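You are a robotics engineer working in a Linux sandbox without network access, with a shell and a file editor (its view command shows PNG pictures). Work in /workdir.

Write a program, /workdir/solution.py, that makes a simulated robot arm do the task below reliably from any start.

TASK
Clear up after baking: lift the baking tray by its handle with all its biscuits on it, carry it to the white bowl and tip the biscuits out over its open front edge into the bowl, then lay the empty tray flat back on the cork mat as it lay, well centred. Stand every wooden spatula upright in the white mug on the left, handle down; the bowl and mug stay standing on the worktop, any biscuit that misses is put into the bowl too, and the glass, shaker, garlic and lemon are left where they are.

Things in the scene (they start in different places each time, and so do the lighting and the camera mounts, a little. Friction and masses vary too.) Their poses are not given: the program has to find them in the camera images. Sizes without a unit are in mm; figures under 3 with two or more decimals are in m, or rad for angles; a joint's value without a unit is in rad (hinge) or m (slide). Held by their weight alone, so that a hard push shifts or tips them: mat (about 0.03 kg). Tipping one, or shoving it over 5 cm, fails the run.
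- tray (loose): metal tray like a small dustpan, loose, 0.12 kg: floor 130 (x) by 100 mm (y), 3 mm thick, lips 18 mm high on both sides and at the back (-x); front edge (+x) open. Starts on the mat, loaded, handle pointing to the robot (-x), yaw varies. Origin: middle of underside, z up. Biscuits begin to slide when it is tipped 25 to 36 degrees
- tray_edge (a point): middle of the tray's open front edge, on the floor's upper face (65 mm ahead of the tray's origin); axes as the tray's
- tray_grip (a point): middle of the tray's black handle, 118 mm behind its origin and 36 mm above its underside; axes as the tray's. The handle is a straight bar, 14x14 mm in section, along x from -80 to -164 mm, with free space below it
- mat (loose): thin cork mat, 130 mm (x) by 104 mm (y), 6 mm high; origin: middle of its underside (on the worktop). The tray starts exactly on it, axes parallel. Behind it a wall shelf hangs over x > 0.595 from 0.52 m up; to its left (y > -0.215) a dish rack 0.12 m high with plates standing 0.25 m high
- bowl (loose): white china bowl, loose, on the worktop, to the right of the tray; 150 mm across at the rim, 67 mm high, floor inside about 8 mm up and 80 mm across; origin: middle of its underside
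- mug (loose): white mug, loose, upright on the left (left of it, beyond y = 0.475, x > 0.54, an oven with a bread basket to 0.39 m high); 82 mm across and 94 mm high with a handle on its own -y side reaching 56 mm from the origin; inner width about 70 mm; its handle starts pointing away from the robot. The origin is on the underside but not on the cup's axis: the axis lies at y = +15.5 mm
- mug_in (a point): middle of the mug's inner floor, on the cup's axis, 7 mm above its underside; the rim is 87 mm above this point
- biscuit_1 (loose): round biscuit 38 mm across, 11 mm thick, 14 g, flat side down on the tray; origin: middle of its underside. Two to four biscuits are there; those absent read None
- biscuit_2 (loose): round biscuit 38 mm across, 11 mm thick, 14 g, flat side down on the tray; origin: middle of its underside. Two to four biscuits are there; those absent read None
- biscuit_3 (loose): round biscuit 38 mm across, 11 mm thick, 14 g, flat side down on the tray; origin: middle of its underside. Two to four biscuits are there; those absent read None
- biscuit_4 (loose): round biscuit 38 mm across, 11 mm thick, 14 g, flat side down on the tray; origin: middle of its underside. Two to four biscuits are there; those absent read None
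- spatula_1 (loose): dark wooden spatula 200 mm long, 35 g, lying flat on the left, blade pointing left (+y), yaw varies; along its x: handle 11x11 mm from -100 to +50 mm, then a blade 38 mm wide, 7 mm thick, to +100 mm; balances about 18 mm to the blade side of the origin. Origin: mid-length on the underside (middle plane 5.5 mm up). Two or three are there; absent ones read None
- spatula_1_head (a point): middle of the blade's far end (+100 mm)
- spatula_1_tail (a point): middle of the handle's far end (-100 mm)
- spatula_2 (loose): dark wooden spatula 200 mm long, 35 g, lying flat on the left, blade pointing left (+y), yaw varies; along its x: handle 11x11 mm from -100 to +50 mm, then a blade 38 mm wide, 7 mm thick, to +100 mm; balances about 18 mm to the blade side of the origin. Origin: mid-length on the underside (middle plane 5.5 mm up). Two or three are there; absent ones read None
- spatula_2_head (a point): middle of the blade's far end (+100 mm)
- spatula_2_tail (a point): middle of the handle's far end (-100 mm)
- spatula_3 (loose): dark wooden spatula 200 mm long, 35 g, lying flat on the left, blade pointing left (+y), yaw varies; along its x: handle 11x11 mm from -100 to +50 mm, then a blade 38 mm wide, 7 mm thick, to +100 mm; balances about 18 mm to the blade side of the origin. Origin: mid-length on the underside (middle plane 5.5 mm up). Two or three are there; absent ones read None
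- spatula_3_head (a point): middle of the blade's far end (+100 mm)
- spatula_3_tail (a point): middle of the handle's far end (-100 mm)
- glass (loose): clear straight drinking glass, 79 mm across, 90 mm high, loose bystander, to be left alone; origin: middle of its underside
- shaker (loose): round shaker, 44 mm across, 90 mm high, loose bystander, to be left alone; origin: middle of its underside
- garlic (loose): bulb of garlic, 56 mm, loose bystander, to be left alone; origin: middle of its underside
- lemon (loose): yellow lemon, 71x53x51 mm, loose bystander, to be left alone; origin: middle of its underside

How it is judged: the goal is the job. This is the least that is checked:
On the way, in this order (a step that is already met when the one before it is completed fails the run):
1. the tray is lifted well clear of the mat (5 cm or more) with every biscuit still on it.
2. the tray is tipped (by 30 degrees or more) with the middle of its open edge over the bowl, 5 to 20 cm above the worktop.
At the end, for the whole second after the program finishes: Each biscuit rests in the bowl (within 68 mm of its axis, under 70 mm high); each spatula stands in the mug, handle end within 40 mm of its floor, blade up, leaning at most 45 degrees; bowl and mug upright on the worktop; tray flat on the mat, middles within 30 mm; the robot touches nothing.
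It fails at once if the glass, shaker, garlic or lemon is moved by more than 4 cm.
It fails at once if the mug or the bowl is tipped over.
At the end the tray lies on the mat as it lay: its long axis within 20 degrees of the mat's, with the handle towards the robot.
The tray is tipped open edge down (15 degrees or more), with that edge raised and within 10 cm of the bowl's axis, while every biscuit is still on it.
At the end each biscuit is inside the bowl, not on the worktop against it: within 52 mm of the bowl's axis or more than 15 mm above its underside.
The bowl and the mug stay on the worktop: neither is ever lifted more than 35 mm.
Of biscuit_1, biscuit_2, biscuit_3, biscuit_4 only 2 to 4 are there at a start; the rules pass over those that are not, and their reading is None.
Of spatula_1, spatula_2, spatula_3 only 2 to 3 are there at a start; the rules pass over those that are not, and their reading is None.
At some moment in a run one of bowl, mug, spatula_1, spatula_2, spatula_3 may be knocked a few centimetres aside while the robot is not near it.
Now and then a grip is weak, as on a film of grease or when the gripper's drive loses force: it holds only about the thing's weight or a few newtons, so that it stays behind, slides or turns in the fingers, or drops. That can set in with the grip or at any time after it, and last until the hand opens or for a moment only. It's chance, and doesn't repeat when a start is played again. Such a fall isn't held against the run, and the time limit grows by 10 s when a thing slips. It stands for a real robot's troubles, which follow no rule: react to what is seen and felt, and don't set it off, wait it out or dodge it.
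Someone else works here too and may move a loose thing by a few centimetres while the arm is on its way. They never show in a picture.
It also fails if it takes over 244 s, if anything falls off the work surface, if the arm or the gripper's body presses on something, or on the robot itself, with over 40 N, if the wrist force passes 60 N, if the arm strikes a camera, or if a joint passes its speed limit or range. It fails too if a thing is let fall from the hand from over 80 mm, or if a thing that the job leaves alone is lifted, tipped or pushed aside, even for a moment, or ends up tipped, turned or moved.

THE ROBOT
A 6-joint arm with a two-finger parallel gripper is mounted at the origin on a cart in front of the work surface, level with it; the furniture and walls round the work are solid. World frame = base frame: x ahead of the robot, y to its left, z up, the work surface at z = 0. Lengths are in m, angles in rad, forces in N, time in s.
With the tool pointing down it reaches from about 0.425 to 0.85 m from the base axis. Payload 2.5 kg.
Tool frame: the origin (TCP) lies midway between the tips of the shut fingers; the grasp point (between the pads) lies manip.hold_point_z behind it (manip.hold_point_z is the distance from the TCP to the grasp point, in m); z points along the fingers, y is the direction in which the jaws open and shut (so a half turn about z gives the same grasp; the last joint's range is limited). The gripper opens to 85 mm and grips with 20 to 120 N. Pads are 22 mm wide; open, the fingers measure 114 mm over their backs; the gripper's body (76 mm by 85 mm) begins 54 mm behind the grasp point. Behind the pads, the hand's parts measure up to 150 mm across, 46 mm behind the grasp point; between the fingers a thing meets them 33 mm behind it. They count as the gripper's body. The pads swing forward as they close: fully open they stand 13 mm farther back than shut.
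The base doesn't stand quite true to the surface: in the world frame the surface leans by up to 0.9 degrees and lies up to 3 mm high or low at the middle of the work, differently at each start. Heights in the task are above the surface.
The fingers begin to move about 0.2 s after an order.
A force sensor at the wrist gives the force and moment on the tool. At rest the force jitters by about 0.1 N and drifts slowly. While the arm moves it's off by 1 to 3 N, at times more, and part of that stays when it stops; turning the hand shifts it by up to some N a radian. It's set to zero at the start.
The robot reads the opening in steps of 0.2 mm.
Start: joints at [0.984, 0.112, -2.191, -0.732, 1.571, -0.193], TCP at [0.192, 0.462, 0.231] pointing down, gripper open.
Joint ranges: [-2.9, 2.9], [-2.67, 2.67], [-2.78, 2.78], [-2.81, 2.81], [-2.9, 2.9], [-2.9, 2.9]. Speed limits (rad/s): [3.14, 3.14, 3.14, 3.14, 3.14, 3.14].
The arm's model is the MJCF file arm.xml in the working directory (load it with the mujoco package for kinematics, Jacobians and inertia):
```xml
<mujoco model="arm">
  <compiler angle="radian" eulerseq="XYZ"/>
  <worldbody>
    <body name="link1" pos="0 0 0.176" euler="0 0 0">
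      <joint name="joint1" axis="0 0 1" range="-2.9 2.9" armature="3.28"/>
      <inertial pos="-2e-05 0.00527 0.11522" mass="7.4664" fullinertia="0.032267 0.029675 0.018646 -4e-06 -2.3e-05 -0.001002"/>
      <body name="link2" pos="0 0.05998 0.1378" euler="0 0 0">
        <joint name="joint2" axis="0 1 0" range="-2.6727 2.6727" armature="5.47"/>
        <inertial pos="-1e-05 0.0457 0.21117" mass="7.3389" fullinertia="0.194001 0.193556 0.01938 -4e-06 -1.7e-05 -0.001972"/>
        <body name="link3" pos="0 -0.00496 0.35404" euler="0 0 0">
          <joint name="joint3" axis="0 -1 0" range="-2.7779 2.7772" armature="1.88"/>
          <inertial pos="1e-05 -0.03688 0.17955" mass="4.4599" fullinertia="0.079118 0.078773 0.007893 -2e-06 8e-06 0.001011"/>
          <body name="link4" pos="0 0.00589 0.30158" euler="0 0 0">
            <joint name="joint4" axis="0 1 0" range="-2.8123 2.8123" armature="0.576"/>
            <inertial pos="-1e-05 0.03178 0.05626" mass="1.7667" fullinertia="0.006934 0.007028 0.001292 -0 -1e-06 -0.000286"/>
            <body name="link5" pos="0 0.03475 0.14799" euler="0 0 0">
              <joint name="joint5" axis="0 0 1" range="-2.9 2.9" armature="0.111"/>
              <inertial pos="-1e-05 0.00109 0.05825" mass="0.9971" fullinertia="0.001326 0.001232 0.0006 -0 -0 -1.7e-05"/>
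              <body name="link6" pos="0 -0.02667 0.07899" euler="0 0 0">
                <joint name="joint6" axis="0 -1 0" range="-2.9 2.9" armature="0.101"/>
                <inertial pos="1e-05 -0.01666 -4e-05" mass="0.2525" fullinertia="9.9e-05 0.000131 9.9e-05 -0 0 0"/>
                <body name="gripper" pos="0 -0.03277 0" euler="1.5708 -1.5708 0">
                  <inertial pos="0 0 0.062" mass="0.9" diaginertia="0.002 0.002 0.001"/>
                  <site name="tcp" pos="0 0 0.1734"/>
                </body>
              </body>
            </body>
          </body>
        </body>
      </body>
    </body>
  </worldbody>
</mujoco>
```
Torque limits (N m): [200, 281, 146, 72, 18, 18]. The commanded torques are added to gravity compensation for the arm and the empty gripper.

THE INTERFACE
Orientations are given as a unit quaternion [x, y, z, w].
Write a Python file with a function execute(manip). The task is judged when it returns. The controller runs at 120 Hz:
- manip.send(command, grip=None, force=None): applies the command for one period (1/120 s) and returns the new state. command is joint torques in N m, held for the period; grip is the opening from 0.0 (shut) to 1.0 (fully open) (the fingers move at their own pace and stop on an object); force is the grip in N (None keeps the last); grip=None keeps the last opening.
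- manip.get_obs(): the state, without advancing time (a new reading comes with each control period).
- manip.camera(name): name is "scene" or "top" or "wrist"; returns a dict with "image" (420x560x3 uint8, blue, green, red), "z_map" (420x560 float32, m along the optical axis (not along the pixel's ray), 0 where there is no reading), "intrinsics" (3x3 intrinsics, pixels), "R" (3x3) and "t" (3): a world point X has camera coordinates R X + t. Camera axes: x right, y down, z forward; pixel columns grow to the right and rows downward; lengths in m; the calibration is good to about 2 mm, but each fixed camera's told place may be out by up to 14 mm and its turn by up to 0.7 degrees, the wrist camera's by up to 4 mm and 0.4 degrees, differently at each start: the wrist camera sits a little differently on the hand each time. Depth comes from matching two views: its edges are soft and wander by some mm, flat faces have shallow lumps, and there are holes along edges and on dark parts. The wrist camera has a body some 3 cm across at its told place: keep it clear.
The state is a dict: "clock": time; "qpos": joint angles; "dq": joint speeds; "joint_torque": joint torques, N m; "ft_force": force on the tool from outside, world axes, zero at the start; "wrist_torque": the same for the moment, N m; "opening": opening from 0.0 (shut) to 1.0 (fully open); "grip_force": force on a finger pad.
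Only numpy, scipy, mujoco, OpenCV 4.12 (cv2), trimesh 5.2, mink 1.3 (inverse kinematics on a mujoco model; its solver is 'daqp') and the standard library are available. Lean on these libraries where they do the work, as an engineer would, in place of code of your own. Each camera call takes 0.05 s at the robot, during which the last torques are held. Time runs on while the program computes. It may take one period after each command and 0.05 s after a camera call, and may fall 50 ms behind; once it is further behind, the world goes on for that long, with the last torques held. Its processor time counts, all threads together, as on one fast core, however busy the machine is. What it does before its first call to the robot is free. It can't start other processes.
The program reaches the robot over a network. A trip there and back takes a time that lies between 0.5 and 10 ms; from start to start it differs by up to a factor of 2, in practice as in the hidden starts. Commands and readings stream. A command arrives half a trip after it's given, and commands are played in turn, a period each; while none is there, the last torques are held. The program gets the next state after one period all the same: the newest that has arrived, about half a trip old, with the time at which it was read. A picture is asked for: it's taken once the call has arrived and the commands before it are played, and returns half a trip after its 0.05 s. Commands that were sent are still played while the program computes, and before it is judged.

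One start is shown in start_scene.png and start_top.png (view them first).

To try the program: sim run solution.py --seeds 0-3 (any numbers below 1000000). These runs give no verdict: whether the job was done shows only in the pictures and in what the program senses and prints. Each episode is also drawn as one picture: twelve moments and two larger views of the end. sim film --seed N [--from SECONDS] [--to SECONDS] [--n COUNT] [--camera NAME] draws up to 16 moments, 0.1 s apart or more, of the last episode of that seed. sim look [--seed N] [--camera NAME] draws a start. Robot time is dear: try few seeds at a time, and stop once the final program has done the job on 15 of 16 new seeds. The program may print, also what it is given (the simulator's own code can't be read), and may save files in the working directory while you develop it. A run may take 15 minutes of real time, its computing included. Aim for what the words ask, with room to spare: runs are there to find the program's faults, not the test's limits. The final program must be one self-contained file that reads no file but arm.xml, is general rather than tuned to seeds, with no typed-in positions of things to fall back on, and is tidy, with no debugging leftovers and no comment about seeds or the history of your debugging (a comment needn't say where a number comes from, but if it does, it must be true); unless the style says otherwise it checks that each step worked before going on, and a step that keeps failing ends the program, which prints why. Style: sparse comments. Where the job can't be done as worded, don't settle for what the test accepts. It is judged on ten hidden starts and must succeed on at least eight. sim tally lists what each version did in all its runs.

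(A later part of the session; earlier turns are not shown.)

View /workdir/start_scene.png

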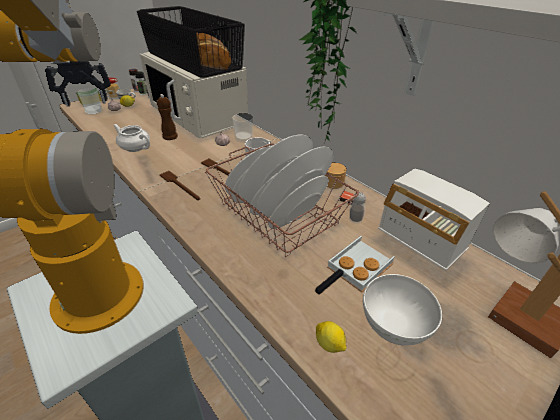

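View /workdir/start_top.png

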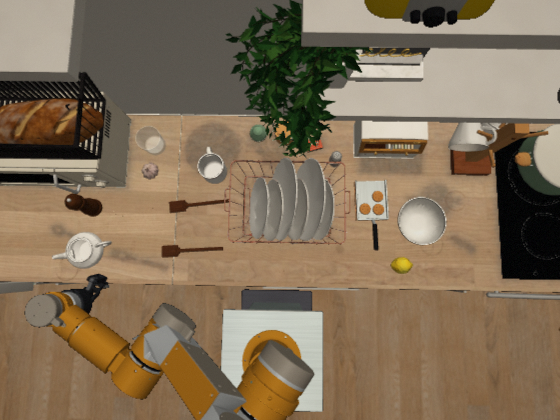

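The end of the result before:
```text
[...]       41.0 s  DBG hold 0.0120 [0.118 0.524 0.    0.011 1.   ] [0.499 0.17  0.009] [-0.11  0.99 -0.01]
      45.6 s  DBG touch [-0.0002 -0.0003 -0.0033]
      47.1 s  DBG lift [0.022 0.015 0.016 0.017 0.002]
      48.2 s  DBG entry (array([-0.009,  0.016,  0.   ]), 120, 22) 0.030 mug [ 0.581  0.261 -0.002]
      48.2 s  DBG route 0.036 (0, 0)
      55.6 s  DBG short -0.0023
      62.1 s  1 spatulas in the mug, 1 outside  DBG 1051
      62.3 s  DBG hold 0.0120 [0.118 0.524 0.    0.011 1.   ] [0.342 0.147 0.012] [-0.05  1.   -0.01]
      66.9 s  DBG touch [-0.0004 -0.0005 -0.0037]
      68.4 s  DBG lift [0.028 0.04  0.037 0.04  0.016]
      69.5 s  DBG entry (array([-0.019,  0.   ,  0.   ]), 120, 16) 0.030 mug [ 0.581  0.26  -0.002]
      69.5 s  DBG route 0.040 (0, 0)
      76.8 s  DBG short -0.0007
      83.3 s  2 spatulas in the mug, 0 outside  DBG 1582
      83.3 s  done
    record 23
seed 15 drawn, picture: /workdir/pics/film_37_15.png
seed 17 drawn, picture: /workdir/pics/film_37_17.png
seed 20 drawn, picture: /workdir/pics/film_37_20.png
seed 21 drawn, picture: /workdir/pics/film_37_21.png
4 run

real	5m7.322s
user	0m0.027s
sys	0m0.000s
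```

```bash
cd /workdir && wc dev/p*.py && grep -n -i "dbg" dev/p*.py; cat dev/p1_arm.py
```

```bash
cd /workdir && cat dev/p2_see.py
```

```bash
cd /workdir && sed -n 1,480p dev/p3_job.py
```

```bash
cd /workdir && sed -n '481,$p' dev/p3_job.py
```

```text
  273  1091  9432 dev/p1_arm.py
  368  2421 18061 dev/p2_see.py
  770  4001 35528 dev/p3_job.py
 1411  7513 63021 total
dev/p3_job.py:73:            self.say(f"DBG touch {(arm.pose().p - grasp.p).round(4)}")
dev/p3_job.py:139:        self.robot.say(f"DBG tray {local(self.mat, tray.p).round(3)} {(Rotation.from_matrix(self.mat.R.T @ tray.R).as_rotvec() / DEG).round()} load {len(load)} strays {len(strays)} all {len(biscuits)}")
dev/p3_job.py:181:            robot.say(f"DBG lift test {slip} skew {self.skew()/DEG:.1f}")
dev/p3_job.py:238:        self.robot.say(f"DBG bowl {seen is not None and (seen + self.scene_offset - self.bowl).round(4)}")
dev/p3_job.py:264:        self.robot.say(f"DBG tray hold {choice} {best:.4f}")
dev/p3_job.py:308:        robot.say(f"DBG sag {droop_of(slip)/DEG:.1f} {(slid*1000).round(1)} {self.arm.obs['grip_force']:.0f}")
dev/p3_job.py:333:            self.robot.say("DBG unloaded")
dev/p3_job.py:355:            self.robot.say(f"DBG sidestep {aside}")
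dev/p3_job.py:404:        self.robot.say(f"DBG mat {mat and local(self.mat, mat.p).round(4)} {mat and yaw_of(self.mat.R.T @ mat.R[:, 0])/DEG}")
dev/p3_job.py:417:            robot.say(f"DBG sidestep {aside}")
dev/p3_job.py:426:        robot.say(f"DBG laid {local(self.mat, robot.held_now().p).round(4)}")
dev/p3_job.py:452:        self.robot.say(f"DBG biscuit {biscuit.round(3)} room {best:.4f}")
dev/p3_job.py:513:        robot.say(f"{self.standing} spatulas in the mug, {len(lying)} outside  DBG {filled}")
dev/p3_job.py:586:        robot.say(f"DBG hold {score:.4f} {np.round(hold, 3)} {spatula.start.round(3)} {spatula.axis.round(2)}")
dev/p3_job.py:610:                self.robot.say(f"DBG refined {apart(seen.start + hold.site * seen.axis, site):.4f}")
dev/p3_job.py:625:        robot.say(f"DBG held {rod.start.round(4)} turned {turned/DEG:.1f} {self.arm.obs['grip_force']:.0f}")
dev/p3_job.py:641:        self.robot.say(f"DBG lift {np.round(rooms, 3)}")
dev/p3_job.py:659:                dbg = (back, up)
dev/p3_job.py:662:        self.robot.say(f"DBG route {best:.3f} {best>-1 and dbg}")
dev/p3_job.py:717:        robot.say(f"DBG entry {choice and (choice[0].round(3), round(choice[1]/DEG), round(choice[2]/DEG))} {best:.3f} mug {self.mug.round(3)}")
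dev/p3_job.py:725:        self.robot.say(f"DBG mug {mug is not None and (mug - self.mug).round(4)}")
dev/p3_job.py:746:            robot.say(f"DBG short {short:.4f}")
"""Tip the biscuits from the tray into the bowl, lay the tray back, stand the spatulas in the mug."""
from collections import namedtuple
from itertools import product

import cv2
import mujoco
import numpy as np
from scipy.interpolate import CubicSpline
from scipy.optimize import least_squares
from scipy.spatial import cKDTree
from scipy.spatial.transform import Rotation, Slerp

cv2.setNumThreads(1)

DT = 1 / 120
DEG = np.pi / 180
X, Y, UP = np.eye(3)
REST = np.zeros(6)
STROKE = 0.085

TRAY_GRIP = np.array([-0.110, 0.0, 0.036])
TRAY_EDGE = np.array([0.065, 0.0, 0.003])
MAT_HEIGHT = 0.006
BOWL_RIM = (0.073, 0.065)  # radius, height
MUG_RIM = (0.039, 0.092)
MUG_FLOOR = 0.007
SPATULA_BALANCE = 0.118  # from the tail
RACK_SIDE = -0.215
OVEN_CORNER = (0.54, 0.475, 0.39)

Pose = namedtuple("Pose", "p R")
Rod = namedtuple("Rod", "start axis length")
Hold = namedtuple("Hold", "site tilt flip width fit")  # site: from the tail; tilt: hand over the blade


class Failure(Exception):
    pass


class Setback(Failure):
    """A step went wrong in a way that another try can mend."""


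class Unreachable(Setback):
    pass


def rot(axis, angle):
    return Rotation.from_rotvec(axis * angle).as_matrix()


def heading(yaw):
    return np.array([np.cos(yaw), np.sin(yaw), 0.0])


def yaw_of(v):
    return np.arctan2(v[1], v[0])


def droop_of(pose):
    return -np.arcsin(pose.R[2, 0])


def unit(v):
    return v / np.linalg.norm(v)


def apart(a, b):
    return np.linalg.norm((a - b)[..., :2], axis=-1)


def wrap(angle):
    return (angle + np.pi) % (2 * np.pi) - np.pi


def ease(t):
    return t ** 3 * (10 - 15 * t + 6 * t * t)


def frame(x, z):
    y = unit(np.cross(z, x))
    return np.column_stack([unit(x), y, np.cross(unit(x), y)])


def compose(a, b):
    return Pose(a.p + a.R @ b.p, a.R @ b.R)


def inverse(a):
    return Pose(-a.R.T @ a.p, a.R.T)


def local(pose, points):
    return (points - pose.p) @ pose.R


def shifted(pose, by):
    return Pose(pose.p + by, pose.R)


def tool(yaw, tilt=0.0):
    """Hand pointing down with the camera's side towards yaw; tilt swings the fingers that way."""
    return rot(UP, yaw) @ np.diag([1.0, -1.0, -1.0]) @ rot(Y, tilt)


class Arm:
    BANDWIDTH = np.array([20.0, 20, 20, 22, 26, 26])
    DRY_FRICTION = np.array([2.0, 3.8, 1.6, 1.0, 0.2, 0.2])
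    VISCOUS_FRICTION = np.array([2.5, 4.5, 1.8, 1.2, 0.25, 0.15])
    BUMP = 12.0

    def __init__(self, manip):
        self.io = manip
        self.model = mujoco.MjModel.from_xml_path("arm.xml")
        self.model.opt.gravity[:] = 0
        self.model.jnt_limited[:] = 0
        self.data = mujoco.MjData(self.model)
        self.limit = self.model.jnt_range[:, 1] - 0.08
        self.obs = manip.get_obs()
        self.q, self.v = self.obs["qpos"].copy(), REST
        self.bias = np.zeros(6)
        self.force, self.moment = np.zeros(3), np.zeros(3)
        self.grip, self.squeeze = 1.0, 40.0
        self.guard = None

    def fk(self, q):
        self.data.qpos[:] = q
        mujoco.mj_kinematics(self.model, self.data)
        return Pose(self.data.site_xpos[0].copy(), self.data.site_xmat[0].reshape(3, 3).copy())

    def pose(self):
        return self.fk(self.obs["qpos"])

    def goal(self):
        return self.fk(self.q)

    def gap(self):
        return self.obs["opening"] * STROKE

    def firm(self):
        return self.obs["grip_force"] > 0.4 * self.squeeze

    def forearm(self, q):
        """Points on the middle lines of the fourth joint's housing and of the link beyond it."""
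        self.fk(q)
        joint, wrist = self.data.body("link4"), self.data.body("link6")
        housing = joint.xpos + np.outer((0, -0.05, 0.05), joint.xmat.reshape(3, 3)[:, 1])
        return np.vstack([housing, np.linspace(joint.xpos, wrist.xpos, 6)[1:-1]])

    def ik(self, pose, q=None):
        if q is None:
            base = yaw_of(pose.p) - 0.15
            q = [base, 0.3, -2.0, -0.73, np.pi / 2, wrap(base - yaw_of(pose.R[:, 1]) - np.pi / 2)]
        q, J = np.array(q, float), np.zeros((6, 6))
        for _ in range(40):
            now = self.fk(q)
            error = np.r_[pose.p - now.p, Rotation.from_matrix(pose.R @ now.R.T).as_rotvec()]
            if error @ error < 1e-10:
                if np.all(np.abs(q) < self.limit):
                    return q
                break
            mujoco.mj_comPos(self.model, self.data)
            mujoco.mj_jacSite(self.model, self.data, J[:3], J[3:], 0)
            step = J.T @ np.linalg.solve(J @ J.T + 1e-6 * np.eye(6), error)
            q += step / max(1.0, np.abs(step).max() / 0.4)
        raise Unreachable(f"the hand cannot reach {np.round(pose.p, 3)}")

    def dynamics(self, v, a):
        self.data.qpos[:], self.data.qvel[:], self.data.qacc[:] = self.q, v, a
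        mujoco.mj_inverse(self.model, self.data)
        return self.data.qfrc_inverse.copy()

    def tick(self, q, v=REST, a=REST):
        # Readings lag the commands, so they are compared with the previous set point.
        error, rate = self.q - self.obs["qpos"], self.v - self.obs["dq"]
        self.q, self.v = q, v
        w = self.BANDWIDTH
        self.bias += self.dynamics(REST, 0.2 * w ** 3 * error * DT)
        torque = self.dynamics(v, a + w ** 2 * error + 1.6 * w * rate) + self.bias
        torque += self.DRY_FRICTION * np.tanh(v / 0.02) + self.VISCOUS_FRICTION * v
        self.obs = self.io.send(torque, grip=self.grip, force=self.squeeze)
        self.force += 0.3 * (self.obs["ft_force"] - self.force)
        self.moment += 0.3 * (self.obs["wrist_torque"] - self.moment)

    def wait(self, seconds):
        for _ in range(round(seconds / DT)):
            self.tick(self.q)

    def brake(self):
        v = self.v
        n = int(np.abs(v).max() / 6 / DT) + 1
        for left in np.arange(n)[::-1] / n:
            self.tick(self.q + v * left * DT, v * left, -v / (n * DT))

    def follow(self, knots, seconds, stop=None):
        """Run along joint-space knots; True if stop() cut the move short."""
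        path = CubicSpline(np.linspace(0, 1, len(knots)), np.array(knots))
        t = np.linspace(0, 1, 60)
        rate = np.gradient(path(ease(t)), t, axis=0)
        bend = np.gradient(rate, t, axis=0)
        top_speed = np.array([1.2, 1.2, 1.2, 1.5, 1.5, 2.2])
        seconds = max(seconds, np.abs(rate / top_speed).max(), np.sqrt(np.abs(bend / top_speed).max() / 3))
        q = path(ease(np.linspace(0, 1, round(seconds / DT) + 1)))
        v = np.gradient(q, DT, axis=0)
        bump = max(self.BUMP, np.linalg.norm(self.force) + 6)
        for step in zip(q, v, np.gradient(v, DT, axis=0)):
            self.tick(*step)
            if np.linalg.norm(self.force) > bump:
                self.back_off()
                raise Setback("the hand ran into something")
            if self.guard and self.guard():
                self.brake()
                raise Setback("the grip gave way")
            if stop and stop():
                self.brake()
                return True
        return False

    def back_off(self):
        here, self.v = self.obs["qpos"].copy(), REST
        self.q = here
        away = self.ik(shifted(self.fk(here), 0.008 * unit(self.force)), here)
        for share in np.minimum(np.arange(40) / 12, 1):
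            self.tick(here + share * (away - here))

    def swing(self, pose, seconds=0.4, stop=None):
        return self.follow([self.q, self.ik(pose)], seconds, stop)

    def trace(self, poses, seconds, stop=None):
        knots = [self.q]
        for pose in poses:
            knots.append(self.ik(pose, knots[-1]))
        return self.follow(knots, seconds, stop)

    def line(self, pose, speed=0.2, stop=None):
        start = self.goal()
        turn = Slerp([0, 1], Rotation.from_matrix([start.R, pose.R]))
        share = np.linspace(0, 1, 7)[1:]
        poses = map(Pose, start.p + np.outer(share, pose.p - start.p), turn(share).as_matrix())
        return self.trace(poses, 0.2 + np.linalg.norm(pose.p - start.p) / speed, stop)

    def nudge(self, by, speed=0.2, stop=None):
        return self.line(shifted(self.goal(), by), speed, stop)

    def feel(self, by, threshold=2.5, speed=0.015, until=lambda: False):
        """Move slowly until something pushes back; True if it did."""
        self.wait(0.15)
        rest, along, end = self.force.copy(), unit(by), shifted(self.goal(), by)
        while self.line(end, speed, lambda: (rest - self.force) @ along > threshold or until()):
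            # The sensor errs while the arm moves, so a touch counts only if it lasts at rest.
            self.wait(0.12)
            if (rest - self.force) @ along > 0.5 * threshold or until():
                return True
        return False

    def set_gap(self, gap, squeeze=None):
        self.grip, self.squeeze = gap / STROKE, squeeze or self.squeeze

    def give_way(self, seconds):
        """Hold still, but yield if the fingertips press on something as they swing forward."""
        for _ in range(round(seconds / DT)):
            here = self.goal()
            pressed = self.force @ here.R[:, 2] < -8
            self.tick(self.ik(shifted(here, -0.0003 * here.R[:, 2]), self.q) if pressed else self.q)

    def fingers(self, gap, squeeze=None):
        self.set_gap(gap, squeeze)
        self.give_way(0.3)
        for _ in range(20):
            before = self.gap()
            self.give_way(0.1)
            if abs(self.gap() - before) < 0.0003:
                break
```

```text


class View:
    """One picture as world points, with heights above the worktop and light-balanced colours."""

    WOOD = np.array([100.0, 126.0, 150.0])

    def __init__(self, shot, hand, previous=None):
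        depth, K, R = shot["z_map"], shot["intrinsics"], shot["R"]
        rows, cols = np.indices(depth.shape, dtype=np.float32)
        to_world = np.c_[R.T @ np.linalg.inv(K), -R.T @ shot["t"]].astype(np.float32)
        xyz = cv2.transform(cv2.merge([cols * depth, rows * depth, depth]), to_world)
        x, y, z = cv2.split(cv2.transform(xyz, np.c_[hand.R.T, -hand.R.T @ hand.p].astype(np.float32)))
        own = (depth > 0) & (np.abs(x) < 0.045) & (np.abs(y) < 0.09) & (z < 0.002) & (z > -0.2)
        self.own = cv2.dilate(own.astype(np.uint8), np.ones((15, 15))).astype(bool)[depth > 0]
        self.hand = hand
        self.points = xyz[depth > 0]
        colours = shot["image"][depth > 0]
        self.plane = np.zeros(3) if previous is None else previous.plane
        self.gain = np.ones(3) if previous is None else previous.gain
        self.fit_worktop(self.points[::23], colours[::23], previous is None)
        self.height = self.points[:, 2] - self.level(self.points)
        balanced = cv2.transform(colours[None], np.diag(self.gain))
        self.hue, self.sat, self.val = cv2.cvtColor(balanced, cv2.COLOR_BGR2HSV)[0].T

    def fit_worktop(self, points, colours, first):
        A = np.c_[points[:, :2] - (0.45, 0), np.ones(len(points))]
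        warmth = colours[:, 2] * self.gain[2] / (colours[:, 0] * self.gain[0] + 1)
        wood = (points[:, 0] > 0.26) & (warmth > 1.15) & (warmth < (2.1 if first else 1.8))
        stiff = np.diag([2.0, 2.0, 0.0]) * (0.001 if first else 1)
        plane = self.plane
        for band in (0.025, 0.008, 0.004, 0.003):
            on = wood & (np.abs(points[:, 2] - A @ plane) < band)
            if on.sum() < 400:
                return
            plane = np.linalg.solve(A[on].T @ A[on] + stiff, A[on].T @ points[on, 2] + stiff @ self.plane)
        self.plane, self.gain = plane, self.WOOD / np.median(colours[on], axis=0)

    def level(self, p):
        return (p[..., 0] - 0.45) * self.plane[0] + p[..., 1] * self.plane[1] + self.plane[2]

    def above(self, p, height=0.0):
        return np.array([p[0], p[1], self.level(np.asarray(p)) + height])

    def normal(self):
        return unit(np.array([-self.plane[0], -self.plane[1], 1.0]))

    def between(self, low, high):
        return (self.height > low) & (self.height < high)

    def tops(self, low):
        return self.points[self.between(low, 0.4) & ~self.own][::3]

    def pale(self):
        return (self.sat < 56) & (self.val > 65)

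    def black(self):
        return (self.val < 58) & (self.sat < 110) & ~self.own

    def brown(self):
        reddish = (self.hue < 18) | (self.hue > 165)
        return reddish & np.where(self.val < 80, self.sat > 75, (self.sat > 125) & (self.val < 140))

    def golden(self):
        return (self.hue > 11) & (self.hue < 21) & (self.sat > 112) & (self.val > 95)


def thin(points, cell):
    """The mean of the points in each cube of side cell."""
    if not len(points):
        return points
    keys = (np.floor(points / cell).astype(np.int64) + 2048) @ np.array([1 << 24, 1 << 12, 1])
    _, which, count = np.unique(keys, return_inverse=True, return_counts=True)
    return np.column_stack([np.bincount(which, c) / count for c in points.T])


def principal_axes(points):
    middle = points.mean(0)
    return middle, np.linalg.eigh(np.cov((points - middle).T))[1].T[::-1]


def along_and_off(rod, points):
    along = (points - rod.start) @ rod.axis
    return along, np.linalg.norm(points - rod.start - np.outer(along, rod.axis), axis=1)


def find_rods(points, shortest, radius=0.008, gap=0.03):
    """Straight bars among thinned points, best supported first."""
    rng, rods = np.random.default_rng(0), []
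    for _ in range(6):
        if len(points) < 25:
            break
        a, b = points[rng.integers(len(points), size=(2, 200))]
        axes = (b - a) / (np.linalg.norm(b - a, axis=1, keepdims=True) + 1e-9)
        sample = points[::len(points) // 700 + 1]
        along = sample @ axes.T - (a * axes).sum(1)
        off = (sample ** 2).sum(1)[:, None] - 2 * sample @ a.T + (a ** 2).sum(1) - along ** 2
        best = np.maximum(0, 1 - (off / radius ** 2) ** 2).sum(0).argmax()
        rod = Rod(a[best], axes[best], 0.0)
        for _ in range(3):
            along, off = along_and_off(rod, points)
            core = np.flatnonzero(off < radius)
            core = core[np.argsort(along[core])]
            core = max(np.split(core, np.flatnonzero(np.diff(along[core]) > gap) + 1), key=len)
            if len(core) < 10:
                return rods
            middle, (axis, _, _) = principal_axes(points[core])
            reach = (points[core] - middle) @ axis
            rod = Rod(middle + reach.min() * axis, axis, np.ptp(reach))
        if rod.length > shortest:
            rods.append(rod)
        along, off = along_and_off(rod, points)
        points = points[(off > 1.6 * radius) | (along < -radius) | (along > rod.length + radius)]
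    return rods


def reverse(rod):
    return Rod(rod.start + rod.length * rod.axis, -rod.axis, rod.length)


def find_rims(view, rim, where, coverage):
    """Centres, on the worktop, of pale level rings of the given size."""
    radius, height = rim
    cell = 0.003
    points = view.points[view.between(height - 0.008, height + 0.008) & view.pale() & where]
    if len(points) < 30:
        return []
    points = thin(points, 0.002)[:, :2]
    corner = points.min(0) - radius
    grid = np.zeros(((points.max(0) + radius - corner) / cell).astype(int) + 1, np.float32)
    grid[tuple(((points - corner) / cell).astype(int).T)] = 1
    n = int(radius / cell) + 6
    miss = np.abs(np.hypot(*np.mgrid[-n:n + 1, -n:n + 1]) * cell - radius)
    kernel = np.where(miss < 0.004, 1.0, -0.3 * (miss < 0.014))
    votes = cv2.filter2D(grid, -1, kernel, borderType=cv2.BORDER_CONSTANT)
    found = []
    for _ in range(3):
        i, j = np.unravel_index(votes.argmax(), votes.shape)
        cv2.circle(votes, (int(j), int(i)), n // 2, -1e3, -1)
        centre = corner + (np.array([i, j]) + 0.5) * cell
        ring = points[np.abs(apart(points, centre) - radius) < 0.006]
        sectors = np.unique(np.floor(yaw_of((ring - centre).T) / (10 * DEG)))
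        if len(sectors) >= 36 * coverage:
            fit = least_squares(lambda c: apart(ring, c) - radius, centre, loss="soft_l1", f_scale=0.002)
            found.append(view.above(fit.x))
    return found


def find_bowl(view, coverage=0.6):
    rims = find_rims(view, BOWL_RIM, (view.points[:, 1] < RACK_SIDE) & (view.points[:, 0] < 0.7), coverage)
    return rims[0] if rims else None


def find_mug(view, last=None):
    zone = (view.points[:, 1] > 0.1) & (view.points[:, 1] < OVEN_CORNER[1])
    rims = find_rims(view, MUG_RIM, zone, 0.6 if last is None else 0.42)
    if last is not None:
        rims = [centre for centre in rims if apart(centre, last) < 0.08]

    # The glass has the same rim, but the wood shows through it.
    def tint(centre):
        return np.percentile(view.sat[(apart(view.points, centre) < MUG_RIM[0] + 0.004) & (view.height > 0.004)], 30)

    return min(rims, key=tint, default=None)


def without(spatula, points):
    along, off = along_and_off(spatula, points)
    return points[(along < -0.012) | (along > 0.212) | (off > np.where(along > 0.135, 0.027, 0.014))]


def mug_contents(view, mug):
    """Points on the spatulas that stand in the mug, whose white washes their colour out."""
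    off = apart(view.points, mug)
    wall = np.median(view.sat[(off < MUG_RIM[0] + 0.003) & view.between(0.015, 0.08)])
    inside = (off < MUG_RIM[0] - 0.006) & (view.sat > wall + 15)
    return view.points[(inside | (view.brown() & (off < 0.13))) & (view.height > 0.013) & ~view.own]


def find_spatulas(view, mug):
    """Spatulas outside the mug, each as a rod from tail to head."""
    zone = (view.points[:, 1] > 0.03) & (view.points[:, 1] < 0.55) & (view.points[:, 0] > 0.2) & ~view.own
    points = thin(view.points[view.brown() & view.between(0.002, 0.22) & zone], 0.003)
    found = []
    for rod in find_rods(points, 0.14):
        in_mug = along_and_off(rod, [mug + 0.06 * UP])[1][0] < 0.05
        if abs(rod.axis[2]) > (0.5 if in_mug else 0.8):
            continue
        along, off = along_and_off(rod, points)
        wide = along[(off > 0.010) & (off < 0.021) & (along > 0) & (along < rod.length)]
        at_start, at_end = np.sum(wide < 0.05), np.sum(wide > rod.length - 0.05)
        if at_start > at_end:
            rod = reverse(rod)
        if max(at_start, at_end) < 25 or rod.length > 0.23:
            continue
        along, off = along_and_off(rod, points)
        shoulder = np.percentile(along[(off > 0.011) & (off < 0.021) & (np.abs(along - rod.length) < 0.058)], 5)
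        middle, (axis, _, _) = principal_axes(points[(off < 0.01) & (along > 0) & (along < shoulder - 0.005)])
        axis = axis * np.sign(axis @ rod.axis)
        tail = middle + ((rod.start + shoulder * rod.axis - middle) @ axis - 0.153) * axis
        found.append(Rod(tail, axis, 0.2))
    return found


def find_held_spatula(view):
    """The part of a spatula that sticks out of the fingers, as a rod from the tail, in the hand's frame."""
    points = local(view.hand, view.points[view.brown() & (view.height > 0.015)])
    points = points[(np.abs(points[:, 1]) < 0.018) & (np.linalg.norm(points, axis=1) < 0.16) & (points[:, 0] > 0.015)]
    points = thin(points, 0.003)
    for rod in find_rods(points, 0.04, gap=0.012):
        if np.linalg.norm(rod.start) < np.linalg.norm(reverse(rod).start):
            rod = reverse(rod)
        along, off = along_and_off(rod, np.array([[0.0, 0.0, -0.008]]))
        if off[0] < 0.02 and 0.07 < along[0] < rod.length + 0.04:
            # The camera sees the near face, half a handle from the middle line.
            behind = unit(np.cross(rod.axis, Y)) * np.sign(np.cross(rod.axis, Y)[2])
            return Rod(rod.start + 0.005 * behind + 0.003 * rod.axis, rod.axis, along[0])
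    return None


def find_tray(view):
    zone = (view.points[:, 1] < -0.15) & (view.points[:, 1] > -0.68) & (view.points[:, 0] < 0.66)
    dark = thin(view.points[view.black() & view.between(0.004, 0.2) & zone], 0.002)
    pale = thin(view.points[view.pale() & view.between(0.0, 0.15) & zone][::3], 0.004)
    best, support = None, 120
    for bar in find_rods(dark, 0.06, 0.010):
        if bar.length > 0.1:
            continue
        for rod, roll in product((bar, reverse(bar)), np.arange(-40, 41, 5) * DEG):
            R = frame(rod.axis, UP) @ rot(X, roll)
            pose = Pose(rod.start + rod.length / 2 * rod.axis - R @ (-0.122, 0, 0.042), R)
            x, y, z = np.abs(local(pose, pale) - (0, 0, 0.003)).T
            floor = (x < 0.06) & (y < 0.043) & (z < 0.007)
            if floor.sum() > support:
                best, support = (rod, pale[floor], R[:, 2]), floor.sum()
    if best is None:
        return None
    rod, floor, normal = best
    for _ in range(4):
        # The handle, carried down to the floor's level, steadies the fit of a floor hidden by biscuits.
        handle = rod.start + np.outer(np.linspace(0, rod.length, 40), rod.axis) - 0.039 * normal
        middle, (_, _, normal) = principal_axes(np.vstack([floor, handle]))
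        normal = normal * np.sign(normal[2])
        miss = np.abs((floor - middle) @ normal)
        floor = floor[miss <= np.percentile(miss, 85)]
    if normal @ view.normal() > np.cos(10 * DEG) and np.median(floor[:, 2] - view.level(floor)) < 0.013:
        normal = view.normal()
    grip = rod.start + rod.length / 2 * rod.axis
    grip += (np.median((floor - grip) @ normal) - 0.003) * normal
    R = frame(rod.axis - (rod.axis @ normal) * normal, normal)
    x, y, z = local(Pose(grip, R), pale).T
    across = y[(np.abs(x - 0.122) < 0.055) & (np.abs(y) < 0.064) & (z > 0) & (z < 0.023)]
    right, left = np.percentile(across, (2, 98))
    if left - right > 0.092:
        R = R @ rot(UP, (left + right) / 2 / 0.122)
    return Pose(grip + 0.122 * R[:, 0], R)


def find_held_tray(view, expected):
    """The tray's pose in the frame of where it was expected in the fingers, or None if it is not there."""
    points = local(expected, view.points[view.pale() & ~view.own][::5]) - TRAY_GRIP
    reach = np.hypot(points[:, 0], points[:, 2])
    strip = thin(points[(np.abs(points[:, 1]) < 0.04) & (reach > 0.062) & (reach < 0.18)], 0.003)
    points = points[(np.abs(points[:, 1]) < 0.066) & (reach > 0.035) & (reach < 0.18)]
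    pitches, depths = np.arange(-60, 75, 0.7) * DEG, np.arange(18, 58) * 0.001
    drops = -np.outer(strip[:, 0], np.sin(pitches)) - np.outer(strip[:, 2], np.cos(pitches))
    votes = np.column_stack([np.maximum(0, 1 - np.abs(drops - depth) / 0.0015).sum(0) for depth in depths])
    i, j = np.unravel_index(votes.argmax(), votes.shape)
    if votes[i, j] < 35:
        return None
    R = rot(Y, pitches[i])
    x, y, z = (points @ R + depths[j] * UP).T
    floor = (np.abs(z) < 0.002) & (np.abs(y) < 0.04)
    back = np.percentile(x[floor], 2)
    right, left = np.percentile(y[(x > back) & (x < back + 0.05) & (z > -0.004) & (z < 0.017)], (2, 98))
    aside = (left + right) / 2 if 0.09 < left - right < 0.108 else 0.0
    return Pose(TRAY_GRIP + R @ (back + 0.058, aside, -depths[j] - 0.003), R)


def find_mat(view, near):
    """Pose of the mat's upper face, or None if the part in sight does not fix it."""
    cell, n = 0.002, 100
    seen = (apart(view.points, near.p) < (n - 1) * cell) & ~view.own
    cork = seen & view.between(0.003, 0.009) & (view.sat > 115)
    bare = seen & view.between(-0.004, 0.004) & (view.sat < 110)
    grid = np.zeros((2 * n + 1, 2 * n + 1), np.float32)
    for mask, value in ((bare, -1), (cork, 1)):
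        grid[tuple(np.round((view.points[mask, :2] - near.p[:2]) / cell + n).astype(int).T)] = value
    offsets = np.dstack(np.mgrid[-45:46, -45:46]) * cell
    yaws = yaw_of(near.R[:, 0]) + np.arange(-15, 16, 3) * DEG
    shapes = [(np.abs(offsets @ rot(UP, yaw)[:2, :2]) < (0.065, 0.052)).all(2).astype(np.float32) for yaw in yaws]
    votes = np.array([cv2.filter2D(grid, -1, shape, borderType=cv2.BORDER_CONSTANT) for shape in shapes])
    k, i, j = np.unravel_index(votes.argmax(), votes.shape)
    rivals = np.argwhere(votes > votes.max() - 12)[:, 1:]
    if votes.max() < 900 or np.ptp(rivals, axis=0).max() * cell > 0.012:
        return None
    up, axis = view.normal(), heading(yaws[k])
    middle = view.above(near.p[:2] + (np.array([i, j]) - n) * cell, MAT_HEIGHT)
    return Pose(middle, frame(axis - (axis @ up) * up, up))


def find_biscuits(view):
    """Middles of the biscuits' upper faces."""
    zone = (view.points[:, 1] < 0.1) & (view.points[:, 0] > 0.22) & (view.points[:, 0] < 0.68) & ~view.own
    points = thin(view.points[view.golden() & view.between(0.0085, 0.1) & zone], 0.003)
    found = []
    while len(points) > 60:
        tree = cKDTree(points)
        counts = tree.query_ball_point(points[::3], 0.018, return_length=True)
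        if counts.max() < 70:
            break
        centre = points[::3][counts.argmax()]
        for _ in range(4):
            centre = points[tree.query_ball_point(centre, 0.02)].mean(0)
        found.append(centre)
        points = points[np.linalg.norm(points - centre, axis=1) > 0.023]
    return found


def is_lone_biscuit(view, centre):
    """Tells a biscuit outside the bowl from a patch of something larger."""
    off, level = apart(view.points, centre), np.abs(view.points[:, 2] - centre[2]) < 0.005
    face, around = (off < 0.014) & level, (off > 0.025) & (off < 0.033)
    if face.sum() < 30 or around.sum() < 30 or centre[2] - view.level(centre) > 0.04:
        return False
    return view.golden()[face].mean() > 0.8 and np.median(view.hue[face]) > 12 and level[around].mean() < 0.45


def hand_outline(gap):
    """Points on the outside of the hand, its camera and the wrist, in the hand's frame."""
    half = gap / 2
    back = (0, 0.025, 0.055, 0.08, 0.1, 0.115)
    thick = (0.011, 0.012, 0.016, 0.018, 0.018, 0.018)
    wide = (half + 0.007, half + 0.0145, half + 0.033, half / 2 + 0.052, 0.07, 0.068)
    z = np.linspace(0, 0.115, 13)
    edge = np.column_stack([np.interp(z, back, thick), np.interp(z, back, wide), -z])
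    body = list(product([0.038], (0, 0.022, 0.043), (-0.075, -0.1, -0.13, -0.16)))
    wrist = [0.05 * heading(a) + z * UP for a in (0, 0.8, 1.57) for z in (-0.19, -0.23, -0.28)]
    quarter = np.vstack([edge, edge * (0, 1, 1), [(0.011, half, 0)], body, wrist])
    camera = list(product((0.052, 0.085), (-0.018, 0.018), (-0.16, -0.124)))
    return np.vstack([quarter * (i, j, 1) for i in (-1, 1) for j in (-1, 1)] + [camera])


def mug_solid(mug):
    return mug + [r * heading(a) + 0.094 * UP for r in (0.015, 0.028, 0.04) for a in np.arange(0, 360, 8) * DEG]


def finger_offset(view):
    """How far aside the wrist camera sees the middle between the open fingers."""
    x, y, z = local(view.hand, view.points).T
    pads = (np.abs(x) < 0.018) & (np.abs(np.abs(y) - 0.05) < 0.02) & (np.abs(z + 0.035) < 0.015)
    return (np.median(y[pads & (y > 0)]) + np.median(y[pads & (y < 0)])) / 2


class Obstacles:
    """What stands on the worktop, taken as solid from its top down, and the oven."""

    def __init__(self, tops):
        tops = thin(tops, 0.005)
        tops = tops[np.argsort(-tops[:, 2])]
        _, first = np.unique(np.floor(tops[:, :2] / 0.005) @ (4096, 1), return_index=True)
        tops = tops[first]
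        layers = [tops[tops[:, 2] > d] - d * UP for d in np.arange(0.008, 0.2, 0.008)]
        self.tree = cKDTree(np.vstack([tops, -UP] + layers), balanced_tree=False)

    def distance(self, points, limit=0.03):
        oven = np.linalg.norm(np.maximum((points - OVEN_CORNER) * (-1, -1, 1), 0), axis=-1)
        return np.minimum(np.minimum(self.tree.query(points, distance_upper_bound=limit)[0], oven), limit)
```

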